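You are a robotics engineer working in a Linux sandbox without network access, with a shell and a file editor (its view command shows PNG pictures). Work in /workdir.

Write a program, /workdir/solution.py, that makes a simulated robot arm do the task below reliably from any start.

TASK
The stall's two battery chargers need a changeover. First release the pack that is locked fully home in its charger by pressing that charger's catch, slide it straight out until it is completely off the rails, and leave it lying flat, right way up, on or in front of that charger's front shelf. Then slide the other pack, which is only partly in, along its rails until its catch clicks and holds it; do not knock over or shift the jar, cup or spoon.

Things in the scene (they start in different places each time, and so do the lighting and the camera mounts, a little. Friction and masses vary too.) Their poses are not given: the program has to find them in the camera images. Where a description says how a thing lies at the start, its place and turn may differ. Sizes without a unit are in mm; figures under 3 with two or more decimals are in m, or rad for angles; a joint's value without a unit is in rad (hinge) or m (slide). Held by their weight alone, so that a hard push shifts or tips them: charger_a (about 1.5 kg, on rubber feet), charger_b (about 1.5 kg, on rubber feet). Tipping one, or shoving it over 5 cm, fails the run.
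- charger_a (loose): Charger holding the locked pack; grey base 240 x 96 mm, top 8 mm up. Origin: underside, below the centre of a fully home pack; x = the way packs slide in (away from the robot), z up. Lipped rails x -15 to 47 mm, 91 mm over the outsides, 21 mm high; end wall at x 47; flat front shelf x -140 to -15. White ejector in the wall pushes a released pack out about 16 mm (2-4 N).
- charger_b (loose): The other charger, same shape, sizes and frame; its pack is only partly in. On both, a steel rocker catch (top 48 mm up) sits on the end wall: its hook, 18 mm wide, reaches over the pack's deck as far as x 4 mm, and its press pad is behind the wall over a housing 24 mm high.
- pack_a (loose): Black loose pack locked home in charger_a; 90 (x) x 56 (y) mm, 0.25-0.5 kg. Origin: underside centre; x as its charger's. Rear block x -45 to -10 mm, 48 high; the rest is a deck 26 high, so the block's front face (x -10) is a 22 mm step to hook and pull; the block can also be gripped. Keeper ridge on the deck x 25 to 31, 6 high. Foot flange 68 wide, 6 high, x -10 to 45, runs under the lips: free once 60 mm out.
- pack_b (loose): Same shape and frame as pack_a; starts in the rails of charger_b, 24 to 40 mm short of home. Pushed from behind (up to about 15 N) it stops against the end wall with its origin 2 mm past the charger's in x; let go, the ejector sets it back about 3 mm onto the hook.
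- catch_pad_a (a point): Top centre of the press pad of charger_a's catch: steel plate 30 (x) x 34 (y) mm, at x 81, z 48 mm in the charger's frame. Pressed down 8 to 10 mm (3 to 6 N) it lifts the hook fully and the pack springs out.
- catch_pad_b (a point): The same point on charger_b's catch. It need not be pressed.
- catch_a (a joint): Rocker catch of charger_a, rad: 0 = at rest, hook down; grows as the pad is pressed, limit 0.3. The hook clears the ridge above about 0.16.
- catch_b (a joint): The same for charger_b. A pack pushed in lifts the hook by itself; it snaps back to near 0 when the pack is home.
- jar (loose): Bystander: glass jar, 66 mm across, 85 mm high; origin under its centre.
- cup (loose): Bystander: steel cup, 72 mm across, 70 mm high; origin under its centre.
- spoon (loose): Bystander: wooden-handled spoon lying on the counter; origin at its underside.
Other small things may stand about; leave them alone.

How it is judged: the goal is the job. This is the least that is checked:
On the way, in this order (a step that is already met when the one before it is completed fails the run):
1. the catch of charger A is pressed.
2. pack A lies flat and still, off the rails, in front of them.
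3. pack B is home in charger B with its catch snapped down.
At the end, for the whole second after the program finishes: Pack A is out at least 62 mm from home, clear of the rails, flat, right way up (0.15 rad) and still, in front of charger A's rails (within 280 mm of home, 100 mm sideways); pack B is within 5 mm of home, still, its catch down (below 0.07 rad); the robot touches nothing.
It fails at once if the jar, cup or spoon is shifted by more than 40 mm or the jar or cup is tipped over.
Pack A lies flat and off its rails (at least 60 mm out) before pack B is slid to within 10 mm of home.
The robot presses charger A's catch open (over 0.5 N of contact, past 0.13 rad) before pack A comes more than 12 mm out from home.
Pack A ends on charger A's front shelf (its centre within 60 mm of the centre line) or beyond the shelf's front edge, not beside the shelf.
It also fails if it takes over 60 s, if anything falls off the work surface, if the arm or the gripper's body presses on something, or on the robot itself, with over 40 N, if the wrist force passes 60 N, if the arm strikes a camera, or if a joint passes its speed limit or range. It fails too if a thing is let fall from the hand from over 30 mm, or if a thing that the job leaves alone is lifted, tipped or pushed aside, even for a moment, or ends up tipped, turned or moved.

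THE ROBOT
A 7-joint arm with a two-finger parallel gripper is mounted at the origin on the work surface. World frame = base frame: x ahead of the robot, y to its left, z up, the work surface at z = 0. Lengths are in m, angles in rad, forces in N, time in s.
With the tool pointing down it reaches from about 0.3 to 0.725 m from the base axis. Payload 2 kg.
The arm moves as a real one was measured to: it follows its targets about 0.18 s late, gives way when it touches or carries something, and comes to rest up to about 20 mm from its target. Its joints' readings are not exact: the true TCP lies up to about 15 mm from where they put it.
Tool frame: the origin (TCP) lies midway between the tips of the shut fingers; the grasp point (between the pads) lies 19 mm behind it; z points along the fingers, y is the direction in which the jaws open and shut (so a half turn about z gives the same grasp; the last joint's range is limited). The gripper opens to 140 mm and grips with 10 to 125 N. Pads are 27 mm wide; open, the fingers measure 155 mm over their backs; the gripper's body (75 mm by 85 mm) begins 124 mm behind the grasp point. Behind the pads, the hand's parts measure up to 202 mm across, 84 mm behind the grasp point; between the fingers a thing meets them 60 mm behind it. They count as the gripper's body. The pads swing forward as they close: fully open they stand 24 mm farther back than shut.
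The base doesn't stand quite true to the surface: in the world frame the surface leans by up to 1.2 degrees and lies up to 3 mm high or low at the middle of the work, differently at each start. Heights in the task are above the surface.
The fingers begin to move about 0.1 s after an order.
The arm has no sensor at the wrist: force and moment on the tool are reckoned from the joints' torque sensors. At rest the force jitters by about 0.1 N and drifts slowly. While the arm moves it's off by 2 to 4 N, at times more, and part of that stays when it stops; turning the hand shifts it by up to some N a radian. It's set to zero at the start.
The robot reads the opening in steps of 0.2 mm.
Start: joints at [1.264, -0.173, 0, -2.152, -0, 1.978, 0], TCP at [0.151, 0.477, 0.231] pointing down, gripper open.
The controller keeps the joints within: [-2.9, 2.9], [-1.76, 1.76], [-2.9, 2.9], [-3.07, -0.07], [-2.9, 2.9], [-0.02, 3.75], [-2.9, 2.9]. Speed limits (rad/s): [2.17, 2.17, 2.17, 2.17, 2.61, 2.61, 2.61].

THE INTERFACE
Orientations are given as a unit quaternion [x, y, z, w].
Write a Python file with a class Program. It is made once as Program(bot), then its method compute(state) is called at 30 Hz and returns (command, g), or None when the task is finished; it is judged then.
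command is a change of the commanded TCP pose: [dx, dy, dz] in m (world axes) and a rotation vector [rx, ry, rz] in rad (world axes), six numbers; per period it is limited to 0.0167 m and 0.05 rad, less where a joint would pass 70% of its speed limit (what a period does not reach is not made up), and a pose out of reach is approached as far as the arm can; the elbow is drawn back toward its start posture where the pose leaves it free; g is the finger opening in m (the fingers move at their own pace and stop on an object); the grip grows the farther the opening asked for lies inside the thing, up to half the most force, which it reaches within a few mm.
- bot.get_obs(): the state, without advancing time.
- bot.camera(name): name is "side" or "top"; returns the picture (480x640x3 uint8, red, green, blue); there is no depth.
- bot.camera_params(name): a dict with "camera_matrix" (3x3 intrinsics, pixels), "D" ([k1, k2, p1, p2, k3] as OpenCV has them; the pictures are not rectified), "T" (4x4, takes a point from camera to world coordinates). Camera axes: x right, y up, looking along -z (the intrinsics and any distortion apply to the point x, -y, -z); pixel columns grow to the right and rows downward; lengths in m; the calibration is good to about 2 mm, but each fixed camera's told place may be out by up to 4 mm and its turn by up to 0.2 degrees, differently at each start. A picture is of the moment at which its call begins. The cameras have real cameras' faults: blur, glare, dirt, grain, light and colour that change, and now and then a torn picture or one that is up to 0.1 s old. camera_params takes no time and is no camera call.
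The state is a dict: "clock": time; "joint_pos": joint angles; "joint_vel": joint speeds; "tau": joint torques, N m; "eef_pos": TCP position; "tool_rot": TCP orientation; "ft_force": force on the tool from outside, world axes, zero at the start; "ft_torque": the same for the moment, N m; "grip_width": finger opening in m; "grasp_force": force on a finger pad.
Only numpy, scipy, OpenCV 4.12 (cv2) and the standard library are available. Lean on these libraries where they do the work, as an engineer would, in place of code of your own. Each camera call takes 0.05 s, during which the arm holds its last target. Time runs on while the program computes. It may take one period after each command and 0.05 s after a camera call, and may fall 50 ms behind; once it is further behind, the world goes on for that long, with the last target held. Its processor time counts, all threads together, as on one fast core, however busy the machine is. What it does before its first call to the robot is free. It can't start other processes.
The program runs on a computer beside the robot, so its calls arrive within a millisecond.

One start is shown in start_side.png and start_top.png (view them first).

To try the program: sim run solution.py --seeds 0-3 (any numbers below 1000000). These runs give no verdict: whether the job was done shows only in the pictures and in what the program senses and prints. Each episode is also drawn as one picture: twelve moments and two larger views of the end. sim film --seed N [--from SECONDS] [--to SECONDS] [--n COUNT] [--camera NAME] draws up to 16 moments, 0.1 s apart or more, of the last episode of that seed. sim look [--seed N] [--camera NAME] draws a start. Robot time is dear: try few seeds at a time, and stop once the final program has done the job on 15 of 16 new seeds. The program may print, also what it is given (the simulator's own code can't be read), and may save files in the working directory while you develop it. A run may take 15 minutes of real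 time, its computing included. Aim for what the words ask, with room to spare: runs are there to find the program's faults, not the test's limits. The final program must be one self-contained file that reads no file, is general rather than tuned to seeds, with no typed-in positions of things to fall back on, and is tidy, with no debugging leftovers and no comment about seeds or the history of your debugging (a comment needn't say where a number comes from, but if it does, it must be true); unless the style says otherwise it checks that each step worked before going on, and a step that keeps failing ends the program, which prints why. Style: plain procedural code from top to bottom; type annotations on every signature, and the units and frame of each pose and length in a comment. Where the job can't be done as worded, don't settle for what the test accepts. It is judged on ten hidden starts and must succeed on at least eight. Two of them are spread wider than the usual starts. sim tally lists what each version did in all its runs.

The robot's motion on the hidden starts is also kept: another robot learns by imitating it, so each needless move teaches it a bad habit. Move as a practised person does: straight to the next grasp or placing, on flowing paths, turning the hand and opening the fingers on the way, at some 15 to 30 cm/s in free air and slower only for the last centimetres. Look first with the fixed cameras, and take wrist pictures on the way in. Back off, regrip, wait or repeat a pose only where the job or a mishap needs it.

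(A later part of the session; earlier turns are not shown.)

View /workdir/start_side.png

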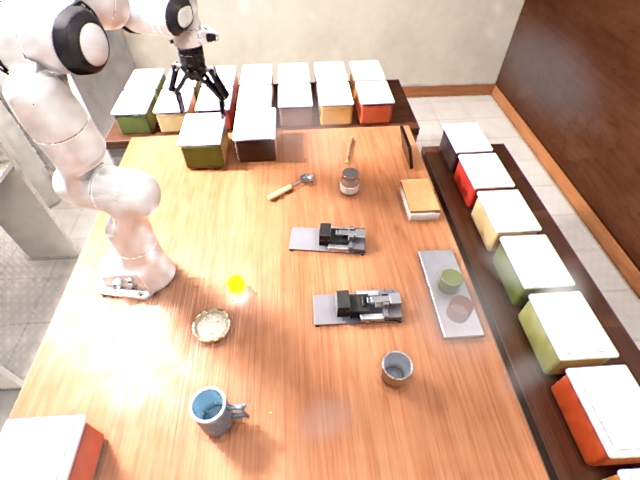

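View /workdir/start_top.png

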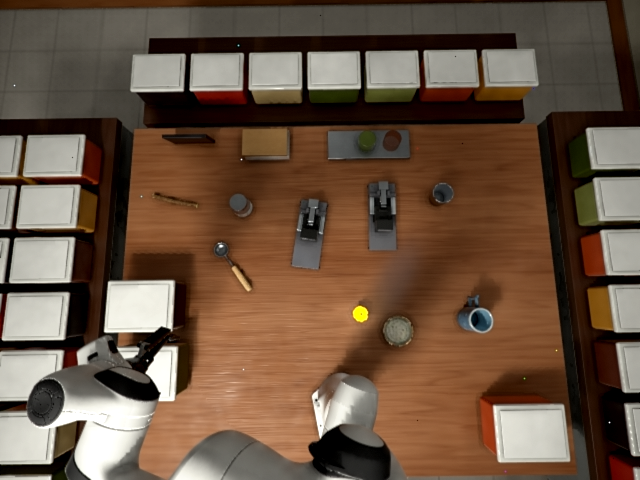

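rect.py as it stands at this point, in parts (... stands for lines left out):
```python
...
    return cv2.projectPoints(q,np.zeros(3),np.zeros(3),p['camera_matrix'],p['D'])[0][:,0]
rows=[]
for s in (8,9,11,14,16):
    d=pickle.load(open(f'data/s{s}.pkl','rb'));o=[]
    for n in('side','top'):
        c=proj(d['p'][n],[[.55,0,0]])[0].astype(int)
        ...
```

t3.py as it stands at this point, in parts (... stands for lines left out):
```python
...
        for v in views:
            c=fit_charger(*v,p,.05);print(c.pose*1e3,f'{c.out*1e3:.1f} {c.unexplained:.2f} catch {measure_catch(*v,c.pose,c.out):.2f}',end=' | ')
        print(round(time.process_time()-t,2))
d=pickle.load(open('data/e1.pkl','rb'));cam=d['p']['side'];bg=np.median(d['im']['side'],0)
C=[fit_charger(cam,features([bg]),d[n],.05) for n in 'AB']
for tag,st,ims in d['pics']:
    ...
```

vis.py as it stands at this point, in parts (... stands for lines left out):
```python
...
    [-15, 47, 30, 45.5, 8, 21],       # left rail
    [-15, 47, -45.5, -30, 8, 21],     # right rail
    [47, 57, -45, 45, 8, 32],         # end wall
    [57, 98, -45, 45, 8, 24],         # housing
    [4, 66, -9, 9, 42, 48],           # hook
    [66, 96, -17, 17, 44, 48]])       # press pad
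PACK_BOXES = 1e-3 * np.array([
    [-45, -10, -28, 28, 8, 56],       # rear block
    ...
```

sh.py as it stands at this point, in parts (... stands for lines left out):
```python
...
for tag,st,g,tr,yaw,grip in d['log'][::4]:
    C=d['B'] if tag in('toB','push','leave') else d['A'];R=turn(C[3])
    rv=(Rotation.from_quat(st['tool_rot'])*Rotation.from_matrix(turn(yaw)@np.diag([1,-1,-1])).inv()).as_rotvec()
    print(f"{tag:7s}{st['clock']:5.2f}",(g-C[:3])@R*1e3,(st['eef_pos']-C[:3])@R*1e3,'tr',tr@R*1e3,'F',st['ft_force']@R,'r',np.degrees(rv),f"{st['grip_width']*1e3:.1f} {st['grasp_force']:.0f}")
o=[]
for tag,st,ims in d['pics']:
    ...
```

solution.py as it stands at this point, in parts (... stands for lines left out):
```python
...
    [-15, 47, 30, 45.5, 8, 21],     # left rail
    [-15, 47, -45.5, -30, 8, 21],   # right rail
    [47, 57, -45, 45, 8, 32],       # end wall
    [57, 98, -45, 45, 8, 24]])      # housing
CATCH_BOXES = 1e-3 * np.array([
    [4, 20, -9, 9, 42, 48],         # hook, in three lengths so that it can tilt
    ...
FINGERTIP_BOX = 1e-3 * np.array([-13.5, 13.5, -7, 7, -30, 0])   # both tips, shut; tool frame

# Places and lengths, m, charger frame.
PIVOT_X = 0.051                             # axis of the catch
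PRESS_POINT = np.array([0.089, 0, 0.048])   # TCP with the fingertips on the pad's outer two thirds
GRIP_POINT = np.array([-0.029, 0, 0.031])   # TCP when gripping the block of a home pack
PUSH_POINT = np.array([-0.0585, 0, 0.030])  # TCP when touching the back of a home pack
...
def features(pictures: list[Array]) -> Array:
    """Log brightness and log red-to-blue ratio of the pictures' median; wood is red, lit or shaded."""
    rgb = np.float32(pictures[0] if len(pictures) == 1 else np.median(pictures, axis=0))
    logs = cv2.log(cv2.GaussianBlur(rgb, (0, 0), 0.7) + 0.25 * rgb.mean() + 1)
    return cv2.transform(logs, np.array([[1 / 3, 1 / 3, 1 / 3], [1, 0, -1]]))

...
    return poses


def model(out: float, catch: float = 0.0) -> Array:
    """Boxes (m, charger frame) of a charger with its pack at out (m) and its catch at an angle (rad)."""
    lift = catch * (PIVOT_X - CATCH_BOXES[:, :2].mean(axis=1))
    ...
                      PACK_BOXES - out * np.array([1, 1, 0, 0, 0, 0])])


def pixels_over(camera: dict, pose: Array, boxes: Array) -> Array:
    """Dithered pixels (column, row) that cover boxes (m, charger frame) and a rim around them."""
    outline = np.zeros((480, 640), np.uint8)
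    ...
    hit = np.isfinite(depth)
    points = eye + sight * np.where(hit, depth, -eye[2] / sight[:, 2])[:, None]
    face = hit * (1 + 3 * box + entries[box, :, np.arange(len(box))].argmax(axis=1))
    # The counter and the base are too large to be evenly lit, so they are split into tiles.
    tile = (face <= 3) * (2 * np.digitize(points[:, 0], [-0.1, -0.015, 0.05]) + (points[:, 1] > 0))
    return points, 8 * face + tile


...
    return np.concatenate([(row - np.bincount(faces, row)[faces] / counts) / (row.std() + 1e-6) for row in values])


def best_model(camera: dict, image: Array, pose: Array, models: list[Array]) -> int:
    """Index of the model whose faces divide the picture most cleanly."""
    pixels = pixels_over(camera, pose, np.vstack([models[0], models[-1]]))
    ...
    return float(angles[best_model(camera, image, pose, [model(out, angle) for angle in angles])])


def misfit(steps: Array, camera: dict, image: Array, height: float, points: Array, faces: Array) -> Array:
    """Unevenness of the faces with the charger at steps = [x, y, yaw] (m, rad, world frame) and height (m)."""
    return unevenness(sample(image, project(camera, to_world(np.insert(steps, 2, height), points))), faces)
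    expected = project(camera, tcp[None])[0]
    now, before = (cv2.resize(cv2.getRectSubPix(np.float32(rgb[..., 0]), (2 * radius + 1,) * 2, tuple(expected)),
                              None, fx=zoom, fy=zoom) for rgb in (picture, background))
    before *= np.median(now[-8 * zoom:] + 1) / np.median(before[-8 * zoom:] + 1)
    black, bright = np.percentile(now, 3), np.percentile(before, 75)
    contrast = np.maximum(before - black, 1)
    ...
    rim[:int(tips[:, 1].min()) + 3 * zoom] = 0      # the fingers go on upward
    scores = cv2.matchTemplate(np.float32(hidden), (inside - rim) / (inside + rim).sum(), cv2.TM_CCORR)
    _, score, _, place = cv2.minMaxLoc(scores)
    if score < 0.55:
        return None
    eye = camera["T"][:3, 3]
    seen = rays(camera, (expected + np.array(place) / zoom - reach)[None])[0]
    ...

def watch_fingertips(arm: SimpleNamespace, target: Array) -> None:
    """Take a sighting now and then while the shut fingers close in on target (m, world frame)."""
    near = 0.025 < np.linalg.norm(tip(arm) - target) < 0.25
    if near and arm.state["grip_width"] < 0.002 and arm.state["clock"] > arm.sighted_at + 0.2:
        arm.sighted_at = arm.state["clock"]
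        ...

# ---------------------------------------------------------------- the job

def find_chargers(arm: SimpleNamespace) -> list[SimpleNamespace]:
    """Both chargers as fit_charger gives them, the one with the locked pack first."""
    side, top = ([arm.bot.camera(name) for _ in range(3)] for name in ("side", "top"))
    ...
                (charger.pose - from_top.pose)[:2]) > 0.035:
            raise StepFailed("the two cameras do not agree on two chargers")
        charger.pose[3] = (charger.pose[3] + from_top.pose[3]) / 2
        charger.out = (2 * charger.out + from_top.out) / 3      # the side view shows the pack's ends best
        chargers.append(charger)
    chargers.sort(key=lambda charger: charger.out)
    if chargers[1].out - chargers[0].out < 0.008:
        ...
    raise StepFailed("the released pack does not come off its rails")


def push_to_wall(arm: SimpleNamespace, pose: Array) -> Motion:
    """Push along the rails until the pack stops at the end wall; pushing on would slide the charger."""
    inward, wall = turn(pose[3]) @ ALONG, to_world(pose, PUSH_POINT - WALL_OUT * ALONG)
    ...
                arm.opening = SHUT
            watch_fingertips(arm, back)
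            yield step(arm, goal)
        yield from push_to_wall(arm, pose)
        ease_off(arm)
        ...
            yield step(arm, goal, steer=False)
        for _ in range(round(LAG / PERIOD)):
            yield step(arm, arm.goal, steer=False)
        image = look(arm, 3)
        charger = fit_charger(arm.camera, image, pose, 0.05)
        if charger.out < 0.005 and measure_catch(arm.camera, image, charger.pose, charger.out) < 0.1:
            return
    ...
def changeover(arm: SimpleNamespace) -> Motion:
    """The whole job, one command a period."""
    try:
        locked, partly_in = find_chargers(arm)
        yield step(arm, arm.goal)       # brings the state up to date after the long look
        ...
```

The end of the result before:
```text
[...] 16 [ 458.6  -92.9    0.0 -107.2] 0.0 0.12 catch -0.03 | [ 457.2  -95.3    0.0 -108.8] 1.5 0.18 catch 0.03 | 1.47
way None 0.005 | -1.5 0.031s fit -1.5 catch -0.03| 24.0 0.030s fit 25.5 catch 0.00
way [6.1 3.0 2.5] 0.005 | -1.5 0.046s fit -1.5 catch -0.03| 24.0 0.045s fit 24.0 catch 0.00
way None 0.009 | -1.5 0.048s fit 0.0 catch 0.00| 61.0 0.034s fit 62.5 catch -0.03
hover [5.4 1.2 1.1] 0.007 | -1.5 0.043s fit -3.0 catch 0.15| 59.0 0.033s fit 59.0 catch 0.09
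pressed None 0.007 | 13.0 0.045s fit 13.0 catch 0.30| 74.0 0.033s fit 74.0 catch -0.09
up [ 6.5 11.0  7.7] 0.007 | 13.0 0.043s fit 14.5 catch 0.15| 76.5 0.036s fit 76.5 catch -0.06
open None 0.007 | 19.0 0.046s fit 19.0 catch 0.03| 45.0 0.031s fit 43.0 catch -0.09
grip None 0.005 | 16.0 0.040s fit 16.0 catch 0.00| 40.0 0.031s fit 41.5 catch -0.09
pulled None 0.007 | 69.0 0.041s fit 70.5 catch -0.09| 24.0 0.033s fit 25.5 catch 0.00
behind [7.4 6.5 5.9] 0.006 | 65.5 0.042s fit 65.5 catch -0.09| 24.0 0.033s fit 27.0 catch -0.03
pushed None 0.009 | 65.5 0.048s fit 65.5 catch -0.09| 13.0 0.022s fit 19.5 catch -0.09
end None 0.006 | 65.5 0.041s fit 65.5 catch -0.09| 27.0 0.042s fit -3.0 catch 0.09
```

```bash
cd /workdir; cat > t4.py <<'E'
import pickle,time
src=open('solution.py').read().replace('    if score < 0.55:\n','    print(round(score,2),end=" ");H.append(hidden)\n    if score < 0.0:\n')
H=[];exec(src)
np.set_printoptions(precision=0,suppress=True,linewidth=220,floatmode='fixed')
for s in (0,1,8,9,11,14,16):
    d=pickle.load(open(f'data/s{s}.pkl','rb'))
    views=[(d['p'][n],features(d['im'][n][:3])) for n in('side','top')]
    for p in search_chargers(views):
        for v,n in zip(views,('side','top ')):
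            c=fit_charger(*v,p,.05);ms=[model(o) for o in np.arange(-.004,.06,.004)]
            px=pixels_over(v[0],c.pose,np.vstack([ms[0],ms[-1]]));val,di=sample(v[1],px),rays(v[0],px)
            k=np.array([np.mean(unevenness(val,cast(v[0],c.pose,di,b)[1])**2) for b in ms]);print(s,n,np.int32(100*(k/k.min()-1)))
d=pickle.load(open('data/e1.pkl','rb'));cam=d['p']['side'];bg=np.median(d['im']['side'],0)
for tag,st,ims in d['pics']: print(tag,sight_fingertips(cam,ims['side'],bg,st)*1e3)
cv2.imwrite('m.png',np.vstack([np.hstack(H[:6]),np.hstack(H[6:])])*127+128)
E
OPENBLAS_NUM_THREADS=1 python3 t4.py
```

View /workdir/m.png

```text
0 side [71 70 70 68 63 57 49 40 29 15  3  0  9 18 28 34]
0 top  [12  8  5  5  5  4  3  2  0  0  0  0  1  2  3  3]
0 side [ 6  0  9 22 34 42 45 44 36 27 26 32 42 51 59 63]
0 top  [0 0 0 2 5 9 9 9 7 4 3 5 6 7 8 9]
1 side [131 115 100  82  57  36  11   0   8  32  53  65  70  68  58  45]
1 top  [35 25 20 14  9  4  0  0  4 12 17 22 22 20 14  4]
1 side [ 3  0  8 19 30 39 44 43 39 32 32 40 45 51 58 63]
1 top  [12  0  5 17 27 35 38 38 34 25 23 31 40 45 45 42]
8 side [102  92  82  72  59  49  37  25  12   0   0  12  23  34  41  47]
8 top  [32 27 23 20 18 14 10  6  2  0  0  4 10 12 15 13]
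8 side [ 14   0   6  21  42  54  66  68  66  54  50  61  75  87  99 108]
8 top  [ 3  0  5 11 15 19 26 26 21 18 18 24 24 27 33 41]
9 side [67 59 50 39 30 22  9  1  0  9 16 24 31 35 37 32]
9 top  [13  8  5  3  2  1  1  0  0  2  2  2  4  6  5  2]
9 side [ 9  0  3 14 26 32 40 40 40 37 34 37 45 50 54 59]
9 top  [ 3  0  6 12 19 25 29 30 26 20 18 19 23 29 35 38]
11 side [60 52 45 37 30 24 19 15  8  1  0  6 10 16 20 22]
11 top  [26 23 21 18 13  8  4  1  0  0  1  3  6  7  7  5]
11 side [14  0  4 17 32 41 46 46 41 32 29 34 48 61 72 76]
11 top  [ 2  0  0  5  8 10 12 14 13 12 12 13 12 12 13 14]
14 side [18  5  0  0  6 11 16 19 24 27 27 30 29 34 35 38]
14 top  [13 12 10 10  8  7  7  7  8  8  9  9  9  7  2  0]
14 side [116 104  95  83  70  54  38  19   2   0   7  22  30  39  47  54]
14 top  [ 7  6  7 10 10 10 10  9  8  5  3  1  0  0  0  1]
16 side [203 190 163 136 100  68  33   8   0  12  34  58  85  98 105 102]
16 top  [23 19 16 13  9  6  1  0  0  1  3  6  9  9  6  1]
16 side [ 17   0  11  36  51  63  69  72  68  61  61  70  85  96 104 110]
16 top  [ 2  0  0  3  5  7  9 10  8  4  2  0  1  2  5  7]
0.34 way [  3. -16. -24.]
0.77 way [6. 3. 2.]
0.45 way [4. 2. 2.]
0.6 hover [5. 1. 1.]
0.48 pressed [ 6. 11.  7.]
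0.56 up [ 6. 11.  8.]
0.39 open [-4. -6. -3.]
0.4 grip [-2. 22. 13.]
0.4 pulled [-4. 25. 15.]
0.57 behind [7. 7. 6.]
0.44 pushed [ 10. -25. -28.]
0.25 end [ 6. 12. 13.]
[ WARN:0@10.844] global loadsave.cpp:1063 imwrite_ Unsupported depth image for selected encoder is fallbacked to CV_8U.
```

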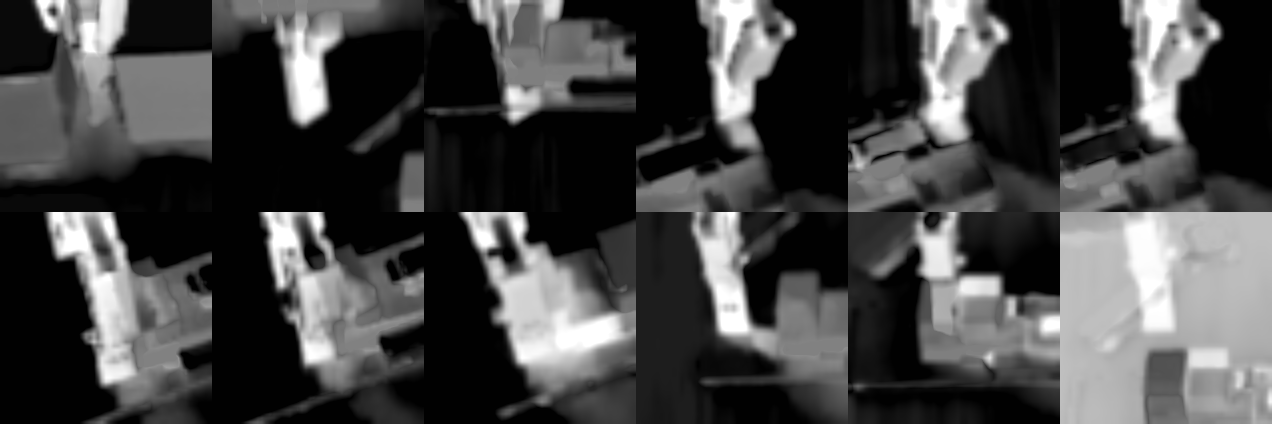

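```bash
cd /workdir; cat > t5.py <<'E'
import pickle,time,tv
base=open('solution.py').read()
V={'base':base,
'off.1':base.replace('0.25 * rgb.mean()','0.08 * rgb.mean()'),
'tiles':base.replace('[-0.1, -0.015, 0.05]','np.arange(-0.12,0.1,0.03)').replace('8 * face','32 * face'),
'shadow':base.replace('[-0.1, -0.015, 0.05]','[boxes[-2,0]-0.015, -0.015, 0.05]'),
'both':base.replace('0.25 * rgb.mean()','0.08 * rgb.mean()').replace('[-0.1, -0.015, 0.05]','[boxes[-2,0]-0.015, -0.015, 0.05]')}
o=[]
for k,src in V.items():
    exec(src);print(k.ljust(7),end=' ')
    for s in (0,1,8,9,11,14,16):
        d=pickle.load(open(f'data/s{s}.pkl','rb'))
        views=[(d['p'][n],features(d['im'][n][:3])) for n in('side','top')]
        cs=sorted([fit_charger(*views[0],p,.05) for p in search_chargers(views)],key=lambda c:c.out)
        print(*[f'{c.out*1e3:5.1f}' for c in cs],end=' |')
        if k=='base' and s in(14,9):o.append(tv.draw(views[0][0],d['im']['side'][0],np.r_[cs[0].pose,0],9))
    print()
cv2.imwrite('m.png',np.hstack(o))
E
OPENBLAS_NUM_THREADS=1 python3 t5.py
```

View /workdir/m.png

```text
base      0.0  38.5 | -1.5  24.0 |  0.0  33.5 |  1.5  27.0 |  1.5  32.0 |  6.5  32.0 |  0.0  28.5 |
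off.1     1.5  38.5 |  0.0  22.5 |  6.5  33.5 |  3.0  25.5 |  1.5  35.0 |  5.0  30.5 |  1.5  27.0 |
tiles    -1.5  38.5 | -1.5  22.5 |  0.0  35.0 |  3.0  25.5 |  0.0  35.0 |  6.0  29.0 |  1.5  27.0 |
shadow    0.0  37.0 | -1.5  21.0 |  0.0  35.0 |  1.5  24.0 |  0.0  32.0 |  2.0  30.5 |  0.0  28.5 |
both     -1.5  37.0 | -1.5  21.0 |  5.0  33.5 |  1.5  24.0 |  0.0  35.0 |  3.5  30.5 |  1.5  27.0 |
```

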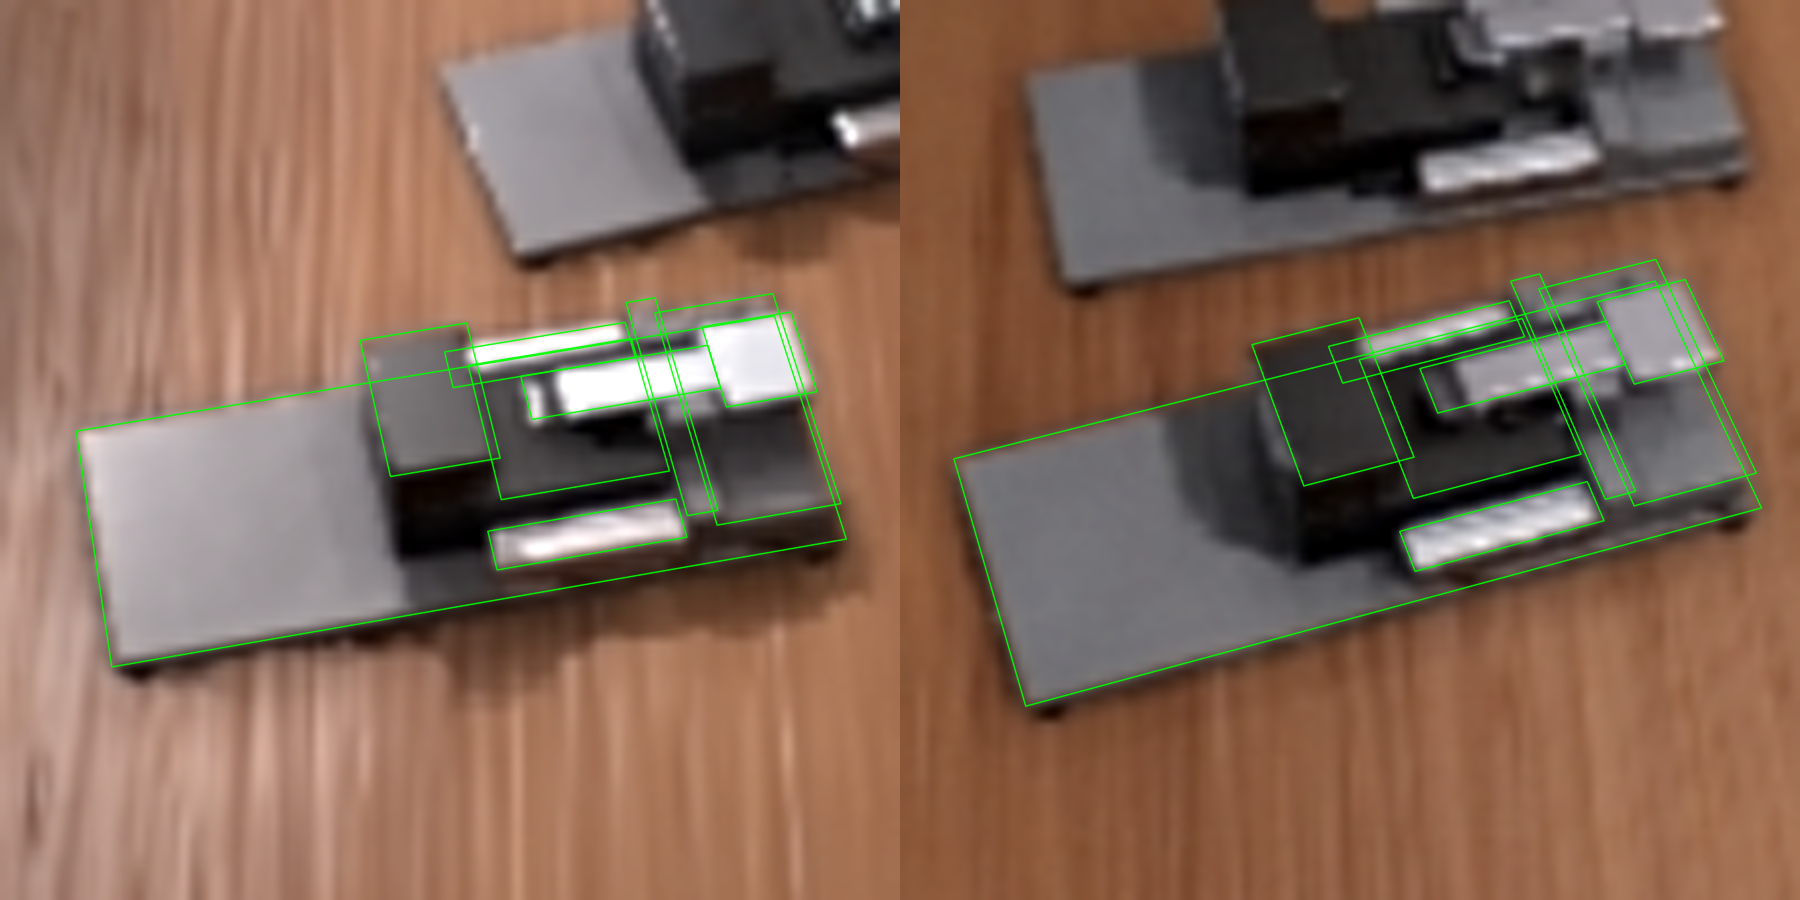

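```bash
cd /workdir; python3 - <<'E'
s=open('solution.py').read()
def rep(a,b):
    global s
    assert s.count(a)==1,(a,s.count(a)); s=s.replace(a,b)
def between(a,b,new):
    global s
    i=s.index(a);j=s.index(b,i);s=s[:i]+new+s[j:]
between('    [57, 98, -45, 45, 8, 24]])','    [66, 96,','''    [57, 98, -45, 45, 8, 24],       # housing
    [4, 66, -9, 9, 42, 48],         # hook
''')
rep('PIVOT_X = 0.051                             # axis of the catch\n','')
between('def model(','def pixels_over','''def model(out: float) -> Array:
    """Boxes (m, charger frame) of a charger with its pack at out (m); the pack's two come last."""
    return np.vstack([CHARGER_BOXES, PACK_BOXES - out * np.array([1, 1, 0, 0, 0, 0])])


''')
between('    # The counter and the base are too','    return points, 8','''    # The counter and the base are unevenly lit, so they are split into tiles, one for the pack's shadow.
    borders = [boxes[-2, 0] - 0.015, -0.015, 0.05]      # m, charger x
    tile = (face <= 3) * (2 * np.digitize(points[:, 0], borders) + (points[:, 1] > 0))
''')
between('def best_model(','def misfit(','''def best_out(camera: dict, image: Array, pose: Array, outs: Array) -> float:
    """The one of outs (m) at which the model's faces divide the picture most cleanly."""
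    pixels = pixels_over(camera, pose, np.vstack([model(outs[0]), model(outs[-1])]))
    values, directions = sample(image, pixels), rays(camera, pixels)
    costs = [np.mean(unevenness(values, cast(camera, pose, directions, model(out))[1]) ** 2) for out in outs]
    return float(outs[np.argmin(costs)])


def measure_out(camera: dict, image: Array, pose: Array, farthest: float) -> float:
    """How far out (m) the pack lies, looking as far as farthest (m)."""
    rough = best_out(camera, image, pose, np.arange(0, farthest, 0.007))
    return best_out(camera, image, pose, rough + np.linspace(-0.004, 0.004, 7))


''')
rep('np.median(now[-8 * zoom:] + 1) / np.median(before[-8 * zoom:] + 1)','np.median((now + 1) / (before + 1))')
rep('score < 0.55','score < 0.5')
rep('near = 0.025 <','near = 0.04 <')
rep("        charger.out = (2 * charger.out + from_top.out) / 3      # the side view shows the pack's ends best\n",'')
between('        image = look(arm, 3)\n','            return\n','''        charger = fit_charger(arm.camera, look(arm, 3), pose, 0.05)
        if charger.out < 0.005:     # unlatched, the ejector would have pushed it back out
''')
open('solution.py','w').write(s)
E
cat > dbg_tail.py <<'E'


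import pickle, sys, time
np.set_printoptions(precision=1,suppress=True,linewidth=200,floatmode='fixed')
D={'log':[],'pics':[],'ev':[]}
def ev(*a):
    D['ev'].append((ARM[0].state['clock'],)+a)
ARM=[]
_step=step
def step(arm,goal,steer=True):
    r=_step(arm,goal,steer);f=sys._getframe(1)
    if f.f_code.co_name=='advance':f=f.f_back
    D['log'].append((f.f_code.co_name,arm.state,goal.copy(),arm.trim.copy(),arm.bias.copy(),r));return r
def wrap(name):
    g=globals()[name]
    def f(*a):
        r=g(*a);ev(name,pickle.loads(pickle.dumps(r)));return r
    globals()[name]=f
for n in('sight_fingertips','fit_charger','find_chargers'):wrap(n)
_pio=pack_is_out
def pack_is_out(arm,c,least):
    r=_pio(arm,c,least);ev('out',c.out,r);return r
class Bot:
    def __init__(s,b):s.b=b;s.get_obs=b.get_obs;s.camera_params=b.camera_params
    def camera(s,n):
        im=s.b.camera(n);D['pics'].append((n,sys._getframe(1).f_code.co_name,ARM[0].state,im));return im
_P=Program
class Program(_P):
    def __init__(s,bot):
        super().__init__(Bot(bot));ARM.append(s.arm);D['p']={n:bot.camera_params(n) for n in('side','top')}
    def compute(s,st):
        r=super().compute(st)
        if r is None:
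            k=int(abs(D['p']['top']['T'][0][3])*1e7)%100000;print('key',k)
            pickle.dump(D,open(f'/workdir/data/k{k}.pkl','wb'))
        return r
E
cat > go.sh <<'E'
cat solution.py dbg_tail.py > dbg.py
sim run dbg.py --seeds $1 | tee out.txt | grep -v -e printed -e key
S=$(awk '/^seed [0-9]+:/{s=$2+0} /key/{system("mv data/k"$2".pkl data/r"s".pkl"); print s}' out.txt)
python3 summ.py $S
E
cat > summ.py <<'E'
from solution import *
import pickle,sys,itertools
np.set_printoptions(precision=1,suppress=True,linewidth=200,floatmode='fixed')
V='-v' in sys.argv
for s in [a for a in sys.argv[1:] if a!='-v']:
    d=pickle.load(open(f'data/r{s}.pkl','rb'));print('== seed',s);sg=''
    for t,n,*r in d['ev']:
        if n=='sight_fingertips': sg+=' -' if r[0] is None else ' '+str(np.int32(np.round(r[0]*1e3)));continue
        if sg:print('  sight',sg);sg=''
        if n=='find_chargers':A,B=r[0];print('  A',A.pose*1e3,round(A.out*1e3,1),round(A.unexplained,2),'B',B.pose*1e3,round(B.out*1e3,1),round(B.unexplained,2))
        elif n=='out':print(f'  {t:.1f} out {r[0]*1e3:.1f}',r[1])
        elif t>1:print(f'  {t:.1f} fit',min((r[0].pose-A.pose,r[0].pose-B.pose),key=np.linalg.norm)*1e3,f'out {r[0].out*1e3:.1f} u {r[0].unexplained:.2f}')
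    for tag,g in itertools.groupby(d['log'],lambda l:l[0]):
        g=list(g);C=(B if tag in('seat_pack','push_to_wall') else A).pose;R=turn(C[3])
        st=g[-1][1];print(f"  {tag:14s} to {st['clock']:5.2f} tip",to_charger(C,st['eef_pos']-g[-1][4])*1e3,'bias',g[-1][4]*1e3,f"maxload {max(2*l[1]['grasp_force'] for l in g):.1f}")
        if V:
            for _,st,goal,tr,b,r in g[::1 if tag=='push_to_wall' else 3]:
                print(f"      {st['clock']:5.2f}",to_charger(C,goal[:3])*1e3,to_charger(C,st['eef_pos']-b)*1e3,'tr',tr[:3]@R*1e3,'F',st['ft_force']@R,f"{st['grip_width']*1e3:.0f} {2*st['grasp_force']:.1f}")
E
bash go.sh 0; python3 summ.py 0 -v | tail -n +8
```

```text
seed 0: ran (14.44 s, 0.91 s of it while the program computed)
  peaks (forces smoothed over 0.04 s; joint_speed as a share of its limit): {'wrist_N': 13.9, 'joint_speed': 0.56}
    Changeover done.
seed 0 drawn, picture: /workdir/pics/film_9_0.png
1 run
== seed 0
  A [ 574.5  240.1    0.0 -333.7] 0.0 0.18 B [ 552.7 -109.8    0.0  159.8] 37.7 0.16
  sight  [7 2 4] [8 2 4] [9 2 4] [  6 -11 -13] [9 1 3]
  4.6 out 14.0 True
  7.4 out 88.3 True
  sight  [7 0 0] [8 1 1] [7 0 0] [ 6 -1 -1] [ 6 -2 -1] [ 7 -1 -1]
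  12.9 fit [1.1 0.1 0.0 4.8] out 2.7 u 0.17
  changeover     to  0.00 tip [-477.6   83.9  229.6] bias [0.0 0.0 0.0] maxload 0.0
  release_pack   to  3.89 tip [92.4  1.5 62.9] bias [7.8 2.1 3.7] maxload 0.0
  press_pad      to  4.56 tip [92.7 16.4 40.9] bias [ 5.9 -8.0 12.6] maxload 6.0
  draw_out_pack  to  6.08 tip [-47.2  -3.7  39.3] bias [ 5.9 -8.0 12.6] maxload 12.9
  work_fingers   to  6.34 tip [-47.3  -0.1  32.3] bias [ 5.9 -8.0 12.6] maxload 12.4
  draw_out_pack  to  7.21 tip [-107.8    7.3   33.2] bias [ 5.9 -8.0 12.6] maxload 127.9
  work_fingers   to  7.38 tip [-124.3    8.5   33.0] bias [ 5.9 -8.0 12.6] maxload 127.2
  seat_pack      to  9.96 tip [-121.8    1.8   25.8] bias [  5.0 -10.4   8.4] maxload 0.0
  push_to_wall   to 11.89 tip [-51.8  -3.7  30.7] bias [  5.0 -10.6   8.2] maxload 12.8
  seat_pack      to 12.82 tip [-67.6  -4.2 105.5] bias [  5.0 -10.6   8.2] maxload 12.6
  changeover     to  0.00 tip [-477.6   83.9  229.6] bias [0.0 0.0 0.0] maxload 0.0
       0.00 [-477.6   83.9  229.6] [-477.6   83.9  229.6] tr [0.0 0.0 0.0] F [0.0 0.0 0.0] 140 0.0
  release_pack   to  3.89 tip [92.4  1.5 62.9] bias [7.8 2.1 3.7] maxload 0.0
       1.11 [-474.6   83.4  229.5] [-477.6   83.9  229.6] tr [0.0 0.0 0.0] F [ 0.3 -0.2 -0.1] 140 0.0
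       1.21 [-462.2   81.6  229.2] [-477.6   83.9  229.6] tr [ 0.5 -0.1 -0.0] F [ 0.2 -0.2 -0.1] 140 0.0
       1.31 [-442.8   78.7  228.7] [-475.7   83.7  229.3] tr [ 0.9 -0.2 -0.0] F [-2.7 -0.1  0.5] 118 0.0
       1.41 [-417.2   74.9  227.9] [-467.3   82.9  228.3] tr [ 1.4 -0.3  0.1] F [-3.3  2.1 -1.3] 93 0.0
       1.51 [-390.5   71.0  226.8] [-450.1   81.4  226.8] tr [ 2.4 -0.7  0.5] F [-2.5  0.9 -0.9] 68 0.0
       1.61 [-363.8   67.0  225.5] [-423.8   78.8  225.3] tr [ 3.3 -1.3  0.9] F [-1.1  0.5 -2.1] 43 0.0
       1.71 [-337.2   63.1  223.9] [-393.0   74.9  224.2] tr [ 3.6 -2.0  1.5] F [-0.3  0.3 -1.0] 18 0.0
       1.81 [-310.5   59.2  222.1] [-363.2   69.6  223.6] tr [ 3.1 -2.6  2.0] F [ 1.1 -0.1 -0.6] 0 0.0
       1.91 [-283.9   55.2  220.0] [-336.4   63.9  223.1] tr [ 2.4 -2.8  2.2] F [ 1.2  0.4 -1.7] 0 0.0
       2.01 [-257.3   51.3  217.5] [-311.8   58.1  222.9] tr [ 1.9 -2.6  2.2] F [-0.2  0.1 -0.9] 0 0.0
       2.11 [-230.7   47.3  214.7] [-288.4   52.2  222.7] tr [ 2.1 -2.1  1.8] F [ 1.8  1.1 -1.6] 0 0.0
       2.21 [-204.2   43.4  211.5] [-264.9   46.2  220.0] tr [ 2.9 -1.1  1.3] F [-0.7 -0.1 -0.4] 0 0.0
       2.31 [-177.8   39.5  207.9] [-239.4   40.8  215.8] tr [4.0 0.2 1.1] F [ 4.5 -0.7 -0.1] 0 0.0
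       2.41 [-151.4   35.6  203.7] [-211.3   36.7  211.8] tr [5.1 1.6 1.1] F [ 3.2 -1.8 -1.0] 0 0.0
       2.51 [-125.1   31.7  198.9] [-181.9   33.5  207.9] tr [5.6 3.0 1.1] F [ 4.8 -2.7 -0.2] 0 0.0
       2.61 [-98.9  27.8 193.4] [-153.2   30.2  203.8] tr [5.5 4.2 1.2] F [ 6.1 -2.5 -0.2] 0 0.0
       2.71 [-73.0  24.0 187.1] [-127.4   27.5  199.0] tr [5.4 5.2 1.3] F [ 6.1 -2.7 -1.6] 0 0.0
       2.86 [-34.6  18.3 175.6] [-90.3  23.1 190.8] tr [5.6 5.9 1.3] F [ 5.3 -3.5 -0.5] 0 0.0
       2.96 [ -9.5  14.6 166.3] [-68.3  19.4 184.9] tr [6.4 6.5 1.3] F [ 6.1 -4.8 -0.1] 0 0.0
       3.11 [ 26.6   9.2 148.8] [-35.7  13.2 173.4] tr [8.0 6.9 0.8] F [ 8.0 -4.6 -1.0] 0 0.0
       3.21 [ 48.8   6.0 133.8] [-12.5   8.4 164.0] tr [9.7 7.2 0.0] F [ 6.2 -6.1 -0.5] 0 0.0
       3.36 [ 73.8   2.3 107.9] [ 28.3   4.1 146.5] tr [11.0  7.7 -0.9] F [ 6.6 -8.2 -0.1] 0 0.0
       3.51 [84.5  0.7 86.9] [ 63.4  -0.8 121.5] tr [11.7  8.3 -1.7] F [ 8.3 -5.6 -0.2] 0 0.0
       3.61 [87.4  0.2 76.5] [ 79.6  -2.5 101.8] tr [11.5  9.1 -2.1] F [ 8.4 -8.2 -2.3] 0 0.0
       3.76 [88.8  0.0 65.5] [90.8 -0.5 75.2] tr [10.6  9.5 -1.1] F [ 8.0 -6.3 -1.1] 0 0.0
       3.86 [89.0  0.0 60.4] [92.4  0.9 64.9] tr [9.6 9.5 0.5] F [ 7.1 -8.0 -0.2] 0 0.0
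  press_pad      to  4.56 tip [92.7 16.4 40.9] bias [ 5.9 -8.0 12.6] maxload 6.0
       3.92 [89.0  0.0 58.5] [92.4  2.3 61.6] tr [9.0 9.2 1.5] F [ 6.3 -6.3 -0.6] 0 0.0
       4.03 [89.0  0.0 54.0] [92.3  4.4 60.4] tr [8.3 8.5 2.2] F [ 6.3 -5.4  0.5] 0 0.0
       4.12 [89.0  0.0 49.5] [92.8  5.8 60.0] tr [7.5 7.4 2.1] F [ 7.5 -6.6  0.1] 0 0.0
       4.22 [89.0  0.0 45.0] [93.1  6.0 58.0] tr [6.7 6.2 1.6] F [ 8.7 -5.6  0.6] 0 0.0
       4.33 [87.7 10.2 31.6] [92.1 16.3 46.2] tr [6.7 6.2 1.6] F [ 7.1 -6.8  2.8] 0 4.3
       4.42 [87.7 10.2 27.1] [92.5 16.3 43.9] tr [6.7 6.2 1.6] F [ 7.3 -6.6  3.5] 0 4.8
       4.53 [87.7 10.2 22.6] [92.6 16.4 41.7] tr [6.7 6.2 1.6] F [ 8.1 -7.7  7.0] 0 5.8
  draw_out_pack  to  6.08 tip [-47.2  -3.7  39.3] bias [ 5.9 -8.0 12.6] maxload 12.9
       4.59 [92.7 16.5 41.9] [92.7 16.5 40.3] tr [6.7 6.2 1.6] F [ 6.7 -8.1 12.5] 0 12.9
       4.74 [90.5 16.2 58.2] [92.8 16.6 40.4] tr [6.7 6.2 1.6] F [ 5.4 -8.9 10.2] 0 9.7
       4.84 [81.6 15.1 75.6] [92.9 17.0 44.4] tr [6.7 6.1 1.6] F [ 6.1 -9.1  2.1] 0 3.4
       4.94 [60.3 12.5 89.8] [92.7 19.9 53.1] tr [6.5 5.7 2.0] F [ 6.7 -5.9 -3.2] 0 0.0
       5.04 [34.1  9.4 94.7] [89.8 24.6 64.8] tr [5.5 4.2 3.5] F [10.4 -5.8 -1.1] 6 0.0
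       5.14 [ 7.3  6.1 93.8] [79.8 26.2 79.4] tr [2.8 1.7 5.5] F [10.4 -6.9 -2.7] 31 0.0
       5.24 [-15.9   3.3  86.3] [57.3 23.0 92.4] tr [-1.3 -1.0  6.4] F [10.5 -4.8 -1.9] 56 0.0
       5.34 [-30.0   1.6  74.7] [24.6 17.7 99.6] tr [-4.6 -3.4  5.8] F [ 7.8 -5.5  1.9] 81 0.0
       5.44 [-37.1   0.7  63.1] [-7.4 13.7 96.9] tr [-6.5 -5.5  4.1] F [ 8.0 -7.1  1.7] 88 0.0
       5.54 [-40.4   0.3  53.6] [-31.5   8.8  83.8] tr [-6.6 -7.2  2.3] F [ 6.3 -5.7 -0.2] 88 0.0
       5.64 [-41.9   0.1  46.2] [-44.8   1.9  65.8] tr [-5.2 -7.8  1.5] F [ 5.8 -6.3 -0.8] 88 0.0
       5.74 [-42.6   0.1  40.7] [-49.4  -4.4  51.2] tr [-3.4 -7.2  1.9] F [ 7.1 -6.0 -0.3] 88 0.0
       5.84 [-42.9   0.0  36.7] [-49.2  -6.6  44.1] tr [-1.8 -6.0  2.6] F [ 7.4 -5.5 -1.1] 88 0.0
       5.94 [-43.0   0.0  33.6] [-47.5  -5.7  41.7] tr [-0.6 -4.7  2.7] F [ 8.4 -7.3 -0.9] 88 0.0
       6.04 [-43.0   0.0  31.4] [-47.1  -4.2  40.0] tr [ 0.3 -3.8  2.3] F [ 7.0 -6.4 -0.1] 88 0.0
  work_fingers   to  6.34 tip [-47.3  -0.1  32.3] bias [ 5.9 -8.0 12.6] maxload 12.4
       6.11 [-43.0   0.0  31.0] [-47.3  -3.2  38.5] tr [ 0.5 -3.5  2.0] F [ 6.9 -5.4 -1.0] 88 0.0
       6.21 [-43.0   0.0  31.0] [-47.7  -2.4  35.2] tr [ 0.5 -3.5  2.0] F [ 8.9 -6.6 -0.4] 88 0.0
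       6.31 [-43.0   0.0  31.0] [-47.6  -2.1  32.2] tr [ 0.5 -3.5  2.0] F [ 5.7 -4.8  1.2] 66 3.0
  draw_out_pack  to  7.21 tip [-107.8    7.3   33.2] bias [ 5.9 -8.0 12.6] maxload 127.9
       6.38 [-48.8   2.5  33.3] [-47.5   2.5  33.3] tr [ 0.5 -3.5  2.0] F [ 8.4 -3.5 -1.8] 53 126.2
       6.47 [-57.4   2.5  33.3] [-47.9   3.0  33.2] tr [ 0.5 -3.5  2.0] F [ 7.4 -7.2  3.6] 53 127.5
       6.58 [-69.4   2.5  33.3] [-48.1   3.1  33.2] tr [ 0.5 -3.5  2.0] F [ 9.3 -8.4  3.0] 53 127.5
       6.67 [-81.4   2.5  33.3] [-49.6   3.6  33.2] tr [ 0.5 -3.5  2.0] F [10.3 -6.9  2.7] 53 127.4
       6.78 [-93.4   2.5  33.3] [-55.0   4.2  33.3] tr [ 0.5 -3.5  2.0] F [10.6 -7.6  1.9] 53 127.2
       6.88 [-105.4    2.5   33.3] [-64.5   4.6  33.3] tr [ 0.5 -3.5  2.0] F [10.3 -6.4  2.4] 53 127.2
       6.97 [-117.4    2.5   33.3] [-76.7   4.9  33.3] tr [ 0.5 -3.5  2.0] F [10.0 -7.3  2.8] 53 127.3
       7.08 [-127.7    2.5   33.3] [-89.9   5.2  33.3] tr [ 0.5 -3.5  2.0] F [10.6 -7.1  2.9] 53 127.4
       7.17 [-135.2    2.5   33.3] [-103.4    6.6   33.2] tr [ 0.5 -3.5  2.0] F [10.2 -6.0  1.6] 53 127.2
  work_fingers   to  7.38 tip [-124.3    8.5   33.0] bias [ 5.9 -8.0 12.6] maxload 127.2
       7.24 [-112.0    7.8   33.2] [-112.0    7.8   33.2] tr [ 0.5 -3.5  2.0] F [11.3 -5.7 -0.3] 53 127.2
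       7.34 [-112.0    7.8   33.2] [-122.4    8.6   33.2] tr [ 0.5 -3.5  2.0] F [ 7.4 -7.6 -0.1] 53 127.1
  seat_pack      to  9.96 tip [-121.8    1.8   25.8] bias [  5.0 -10.4   8.4] maxload 0.0
       7.41 [-17.8 402.0  35.0] [-28.5 408.6  32.8] tr [-0.5 -3.8  2.1] F [ 4.6 -9.0 -0.6] 67 0.0
       7.56 [-17.8 402.0  52.4] [-26.4 404.3  32.7] tr [ 1.4 -4.5  2.2] F [ 4.2 -7.2 -0.7] 88 0.0
       7.66 [-17.8 402.0  72.7] [-21.6 401.8  35.5] tr [ 2.5 -4.6  2.5] F [ 4.0 -9.1 -2.2] 88 0.0
       7.76 [-17.8 402.0  98.9] [-16.7 401.4  43.5] tr [ 2.6 -4.5  3.7] F [ 4.6 -9.1 -2.8] 88 0.0
       7.86 [-23.1 382.0 113.3] [-14.8 402.2  60.0] tr [ 2.1 -4.5  5.6] F [ 5.4 -9.8 -2.5] 88 0.0
       7.96 [-29.9 356.4 118.1] [-14.5 401.6  85.3] tr [ 1.4 -4.5  7.8] F [ 3.0 -7.5 -1.2] 88 0.0
       8.06 [-36.7 330.4 120.9] [-16.1 391.4 110.5] tr [ 0.4 -5.2  9.0] F [ 4.8 -6.2 -0.6] 74 0.0
       8.16 [-43.6 304.3 122.7] [-18.6 368.4 127.7] tr [-1.4 -7.1  7.7] F [ 5.4 -6.5  0.0] 49 0.0
       8.26 [-50.5 278.3 123.8] [-24.8 335.9 132.5] tr [-3.7 -8.2  5.3] F [ 5.8 -6.4  0.6] 24 0.0
       8.36 [-57.4 252.2 124.5] [-37.4 301.1 128.1] tr [-5.3 -7.6  3.8] F [ 4.8 -8.6 -0.9] 1 0.0
       8.46 [-64.3 226.1 124.9] [-50.2 272.0 122.4] tr [-5.5 -5.9  3.6] F [ 5.0 -8.7 -1.7] 0 0.0
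       8.56 [-71.2 200.0 125.0] [-58.7 249.3 120.5] tr [-5.2 -4.5  4.3] F [ 3.4 -6.0 -0.8] 0 0.0
       8.66 [-78.1 173.9 124.8] [-64.7 228.4 122.6] tr [-4.9 -4.1  4.9] F [ 3.3 -6.1 -1.4] 0 0.0
       8.81 [-88.5 134.8 123.4] [-73.1 193.6 127.7] tr [-5.0 -4.6  4.7] F [ 4.0 -6.1 -0.8] 0 0.0
       8.96 [-98.8  95.7 120.4] [-83.6 155.7 128.7] tr [-5.2 -5.6  4.0] F [ 3.8 -6.1 -0.3] 0 0.0
       9.06 [-105.7   69.8  117.0] [-91.8 127.3 126.5] tr [-5.2 -6.3  3.5] F [ 2.9 -5.0 -0.2] 0 0.0
       9.21 [-115.8   31.8  107.7] [-103.1   84.6  121.2] tr [-4.9 -6.3  3.2] F [ 3.8 -6.6 -1.0] 0 0.0
       9.31 [-121.8    8.8   95.3] [-110.5   61.3  118.4] tr [-4.4 -6.4  2.8] F [ 4.1 -4.9 -0.8] 0 0.0
       9.46 [-123.7   -0.0   64.6] [-120.9   26.2  111.3] tr [-3.9 -7.1  1.6] F [ 4.3 -7.1  0.7] 0 0.0
       9.61 [-119.4   -0.0   43.6] [-126.8   -0.3   91.7] tr [-3.3 -7.7 -0.7] F [ 3.4 -7.8  1.3] 0 0.0
       9.71 [-114.3   -0.0   35.2] [-128.9   -6.7   70.4] tr [-2.2 -6.6 -3.4] F [ 2.4 -6.9  0.1] 0 0.0
       9.86 [-105.6   -0.0   30.3] [-124.6   -2.1   39.5] tr [-0.9 -5.7 -4.2] F [ 3.6 -5.1 -0.4] 0 0.0
       9.96 [-102.2   -0.0   30.0] [-121.8    1.8   25.8] tr [ 0.9 -5.7 -3.0] F [ 2.3 -7.3 -1.5] 0 0.0
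  push_to_wall   to 11.89 tip [-51.8  -3.7  30.7] bias [  5.0 -10.6   8.2] maxload 12.8
       9.99 [-100.7   -0.0   30.0] [-120.0    2.7   23.5] tr [ 1.6 -5.9 -2.4] F [ 1.8 -6.2 -2.2] 0 0.0
      10.03 [-99.2  -0.0  30.0] [-117.7    3.2   22.4] tr [ 2.3 -6.1 -1.8] F [ 1.5 -4.3 -3.1] 0 0.0
      10.06 [-97.7  -0.0  30.0] [-114.9    3.3   22.2] tr [ 2.8 -6.3 -1.2] F [ 4.0 -3.9 -1.2] 0 0.0
      10.09 [-96.2  -0.0  30.0] [-111.7    2.8   22.9] tr [ 3.3 -6.4 -0.7] F [ 3.9 -3.4 -0.5] 0 0.0
      10.12 [-94.7  -0.0  30.0] [-108.2    2.1   24.1] tr [ 3.7 -6.6 -0.3] F [ 5.5 -3.2 -1.1] 0 0.0
      10.16 [-93.2  -0.0  30.0] [-104.7    1.1   25.7] tr [ 3.8 -6.6 -0.0] F [ 4.1 -5.1 -0.9] 0 0.0
      10.19 [-91.7  -0.0  30.0] [-101.5   -0.1   27.4] tr [ 3.9 -6.6  0.1] F [ 3.3 -5.6 -0.9] 0 0.0
      10.22 [-90.2  -0.0  30.0] [-98.5  -1.3  29.1] tr [ 3.8 -6.5  0.2] F [ 3.7 -6.6 -1.8] 0 0.0
      10.26 [-88.7  -0.0  30.0] [-96.1  -2.3  30.6] tr [ 3.7 -6.4  0.2] F [ 3.5 -6.5 -0.4] 0 0.0
      10.29 [-87.2  -0.0  30.0] [-94.4  -3.1  31.7] tr [ 3.5 -6.2  0.1] F [ 4.3 -5.8 -0.7] 0 0.0
      10.32 [-85.7  -0.0  30.0] [-93.2  -3.7  32.5] tr [ 3.4 -5.9 -0.1] F [ 3.8 -5.5  0.6] 0 0.0
      10.36 [-84.2  -0.0  30.0] [-92.3  -3.9  32.9] tr [ 3.4 -5.9 -0.1] F [ 3.2 -6.6  0.7] -0 0.9
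      10.39 [-82.7  -0.0  30.0] [-92.0  -3.8  32.9] tr [ 3.4 -5.9 -0.1] F [ 1.7 -5.3  0.4] 0 1.1
      10.43 [-81.2  -0.0  30.0] [-91.8  -3.7  32.6] tr [ 3.4 -5.9 -0.1] F [ 2.2 -5.4  1.0] 0 1.1
      10.46 [-79.7  -0.0  30.0] [-91.5  -3.4  32.3] tr [ 3.4 -5.9 -0.1] F [ 2.3 -4.9  0.0] 0 1.2
      10.49 [-78.2  -0.0  30.0] [-90.9  -3.2  31.9] tr [ 3.4 -5.9 -0.1] F [ 2.0 -4.7  0.2] 0 1.2
      10.53 [-76.7  -0.0  30.0] [-90.1  -3.0  31.6] tr [ 3.4 -5.9 -0.1] F [ 0.9 -5.4  0.5] 0 1.2
      10.56 [-75.2  -0.0  30.0] [-89.0  -2.8  31.2] tr [ 3.4 -5.9 -0.1] F [ 1.6 -5.3  1.1] 0 1.2
      10.59 [-73.7  -0.0  30.0] [-87.8  -2.6  30.9] tr [ 3.4 -5.9 -0.1] F [ 2.3 -5.4  1.3] 0 1.2
      10.62 [-72.2  -0.0  30.0] [-86.5  -2.4  30.7] tr [ 3.4 -5.9 -0.1] F [ 2.0 -5.9  1.8] 0 1.3
      10.66 [-70.7  -0.0  30.0] [-85.1  -2.3  30.5] tr [ 3.4 -5.9 -0.1] F [ 2.9 -7.1  1.2] 0 1.3
      10.69 [-69.2  -0.0  30.0] [-83.6  -2.2  30.3] tr [ 3.4 -5.9 -0.1] F [ 2.7 -5.4  0.7] 0 1.3
      10.72 [-67.7  -0.0  30.0] [-82.1  -2.1  30.2] tr [ 3.4 -5.9 -0.1] F [ 1.8 -5.6  2.3] 0 1.3
      10.76 [-66.2  -0.0  30.0] [-80.6  -2.1  30.1] tr [ 3.4 -5.9 -0.1] F [ 0.7 -5.4  1.7] 0 1.3
      10.79 [-64.7  -0.0  30.0] [-79.1  -2.1  30.0] tr [ 3.4 -5.9 -0.1] F [ 1.3 -5.7  1.5] 0 1.3
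      10.82 [-63.2  -0.0  30.0] [-77.6  -2.1  30.0] tr [ 3.4 -5.9 -0.1] F [ 1.4 -5.8  2.0] 0 1.3
      10.86 [-61.7  -0.0  30.0] [-76.1  -2.1  29.9] tr [ 3.4 -5.9 -0.1] F [ 1.5 -4.6  1.8] 0 1.3
      10.89 [-60.2  -0.0  30.0] [-74.6  -2.2  29.9] tr [ 3.4 -5.9 -0.1] F [ 1.7 -5.1  1.4] 0 1.3
      10.93 [-58.7  -0.0  30.0] [-73.2  -2.3  30.0] tr [ 3.4 -5.9 -0.1] F [-0.5 -5.3  1.5] 0 3.5
      10.96 [-57.2  -0.0  30.0] [-72.5  -2.3  30.0] tr [ 3.4 -5.9 -0.1] F [ 0.0 -5.1  1.6] 0 3.8
      10.99 [-55.7  -0.0  30.0] [-72.0  -2.4  30.1] tr [ 3.4 -5.9 -0.1] F [ 0.7 -5.4 -0.1] 0 3.4
      11.03 [-54.2  -0.0  30.0] [-71.6  -2.5  30.1] tr [ 3.4 -5.9 -0.1] F [-0.4 -5.7  1.0] 0 3.9
      11.06 [-52.7  -0.0  30.0] [-71.2  -2.6  30.1] tr [ 3.4 -5.9 -0.1] F [-0.4 -6.0  1.1] 0 3.8
      11.09 [-51.2  -0.0  30.0] [-70.6  -2.8  30.1] tr [ 3.4 -5.9 -0.1] F [-1.4 -5.9  0.6] 0 3.9
      11.12 [-49.7  -0.0  30.0] [-69.9  -3.0  30.1] tr [ 3.4 -5.9 -0.1] F [-2.0 -6.2  1.0] 0 4.2
      11.16 [-48.2  -0.0  30.0] [-69.1  -3.1  30.2] tr [ 3.4 -5.9 -0.1] F [-2.2 -5.7  0.0] 0 4.3
      11.19 [-46.7  -0.0  30.0] [-68.3  -3.3  30.2] tr [ 3.4 -5.9 -0.1] F [-2.5 -5.8  0.9] 0 4.6
      11.22 [-45.2  -0.0  30.0] [-67.8  -3.3  30.2] tr [ 3.4 -5.9 -0.1] F [-5.0 -6.4  4.3] 0 7.7
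      11.26 [-43.7  -0.0  30.0] [-67.8  -3.2  30.3] tr [ 3.4 -5.9 -0.1] F [-5.2 -6.4  1.4] 0 6.8
      11.29 [-42.2  -0.0  30.0] [-67.8  -3.3  30.3] tr [ 3.4 -5.9 -0.1] F [-6.3 -6.1  2.5] 0 7.4
      11.32 [-40.7  -0.0  30.0] [-67.8  -3.2  30.3] tr [ 3.4 -5.9 -0.1] F [-6.4 -6.4  1.7] 0 7.5
      11.36 [-39.2  -0.0  30.0] [-67.5  -3.3  30.4] tr [ 3.4 -5.9 -0.1] F [-6.5 -5.7  1.7] 0 7.6
      11.39 [-37.7  -0.0  30.0] [-67.2  -3.3  30.4] tr [ 3.4 -5.9 -0.1] F [-6.4 -5.6  3.4] 0 8.1
      11.43 [-36.2  -0.0  30.0] [-66.7  -3.3  30.4] tr [ 3.4 -5.9 -0.1] F [-5.8 -6.1  2.2] 0 8.2
      11.46 [-34.7  -0.0  30.0] [-66.1  -3.4  30.4] tr [ 3.4 -5.9 -0.1] F [-5.8 -6.3  3.0] 0 8.7
      11.49 [-33.2  -0.0  30.0] [-65.5  -3.4  30.4] tr [ 3.4 -5.9 -0.1] F [-6.7 -5.8  2.9] 0 9.0
      11.53 [-31.7  -0.0  30.0] [-64.8  -3.4  30.5] tr [ 3.4 -5.9 -0.1] F [-6.6 -5.5  4.0] 0 9.4
      11.56 [-30.2  -0.0  30.0] [-64.2  -3.4  30.5] tr [ 3.4 -5.9 -0.1] F [-6.8 -5.4  4.4] 0 9.7
      11.59 [-28.7  -0.0  30.0] [-63.6  -3.4  30.5] tr [ 3.4 -5.9 -0.1] F [-6.7 -5.3  4.9] 0 10.2
      11.62 [-27.2  -0.0  30.0] [-62.7  -3.5  30.6] tr [ 3.4 -5.9 -0.1] F [-5.8 -5.3  2.5] 0 7.9
      11.66 [-25.7  -0.0  30.0] [-61.2  -3.7  30.5] tr [ 3.4 -5.9 -0.1] F [-6.1 -5.7  4.7] 0 9.0
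      11.69 [-24.2  -0.0  30.0] [-59.7  -3.8  30.6] tr [ 3.4 -5.9 -0.1] F [-5.3 -6.4  4.2] 0 8.6
      11.72 [-22.7  -0.0  30.0] [-58.1  -3.9  30.6] tr [ 3.4 -5.9 -0.1] F [-4.0 -6.3  3.5] 0 8.6
      11.76 [-21.2  -0.0  30.0] [-56.5  -3.9  30.6] tr [ 3.4 -5.9 -0.1] F [-6.4 -6.9  5.5] 0 9.1
      11.79 [-19.7  -0.0  30.0] [-55.0  -3.9  30.6] tr [ 3.4 -5.9 -0.1] F [-4.7 -6.1  3.2] 0 8.9
      11.82 [-18.2  -0.0  30.0] [-53.4  -4.0  30.6] tr [ 3.4 -5.9 -0.1] F [-3.7 -5.8  1.8] 0 7.2
      11.86 [-16.7  -0.0  30.0] [-52.0  -3.9  30.6] tr [ 3.4 -5.9 -0.1] F [-8.3 -7.3  8.0] 0 12.8
      11.89 [-15.2  -0.0  30.0] [-51.8  -3.7  30.7] tr [ 3.4 -5.9 -0.1] F [-6.5 -6.7  4.2] 0 11.3
  seat_pack      to 12.82 tip [-67.6  -4.2 105.5] bias [  5.0 -10.6   8.2] maxload 12.6
      11.93 [-52.9  -3.7  30.8] [-51.8  -3.7  30.7] tr [ 3.4 -5.9 -0.1] F [-6.8 -6.3  4.8] 0 11.6
      12.03 [-60.5  -3.7  33.7] [-51.6  -3.7  30.7] tr [ 3.4 -5.9 -0.1] F [-6.6 -6.9  6.0] 0 11.8
      12.12 [-68.9  -3.7  46.2] [-52.9  -4.7  30.1] tr [ 3.4 -5.9 -0.1] F [ 3.8 -5.0  0.8] -0 2.0
      12.22 [-74.0  -3.7  66.3] [-56.5  -7.2  29.3] tr [ 3.4 -5.9 -0.1] F [ 5.1 -4.5 -2.0] 0 0.0
      12.32 [-75.8  -3.7  82.8] [-61.0  -8.6  34.4] tr [ 3.4 -5.9 -0.1] F [ 3.4 -3.4 -2.8] 0 0.0
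      12.43 [-76.5  -3.7  95.1] [-62.7  -9.2  48.8] tr [ 3.4 -5.9 -0.1] F [ 4.9 -6.2 -3.6] 0 0.0
      12.53 [-76.7  -3.7 104.3] [-64.0  -8.3  68.1] tr [ 3.4 -5.9 -0.1] F [ 3.7 -5.7 -1.8] 0 0.0
      12.62 [-76.8  -3.7 110.7] [-65.3  -6.6  85.7] tr [ 3.4 -5.9 -0.1] F [ 3.3 -5.3 -2.2] -0 0.0
      12.72 [-76.8  -3.7 110.7] [-66.7  -5.1  98.4] tr [ 3.4 -5.9 -0.1] F [ 4.3 -5.2 -0.6] -0 0.0
      12.82 [-76.8  -3.7 110.7] [-67.6  -4.2 105.5] tr [ 3.4 -5.9 -0.1] F [ 5.5 -5.7 -0.5] 0 0.0
```

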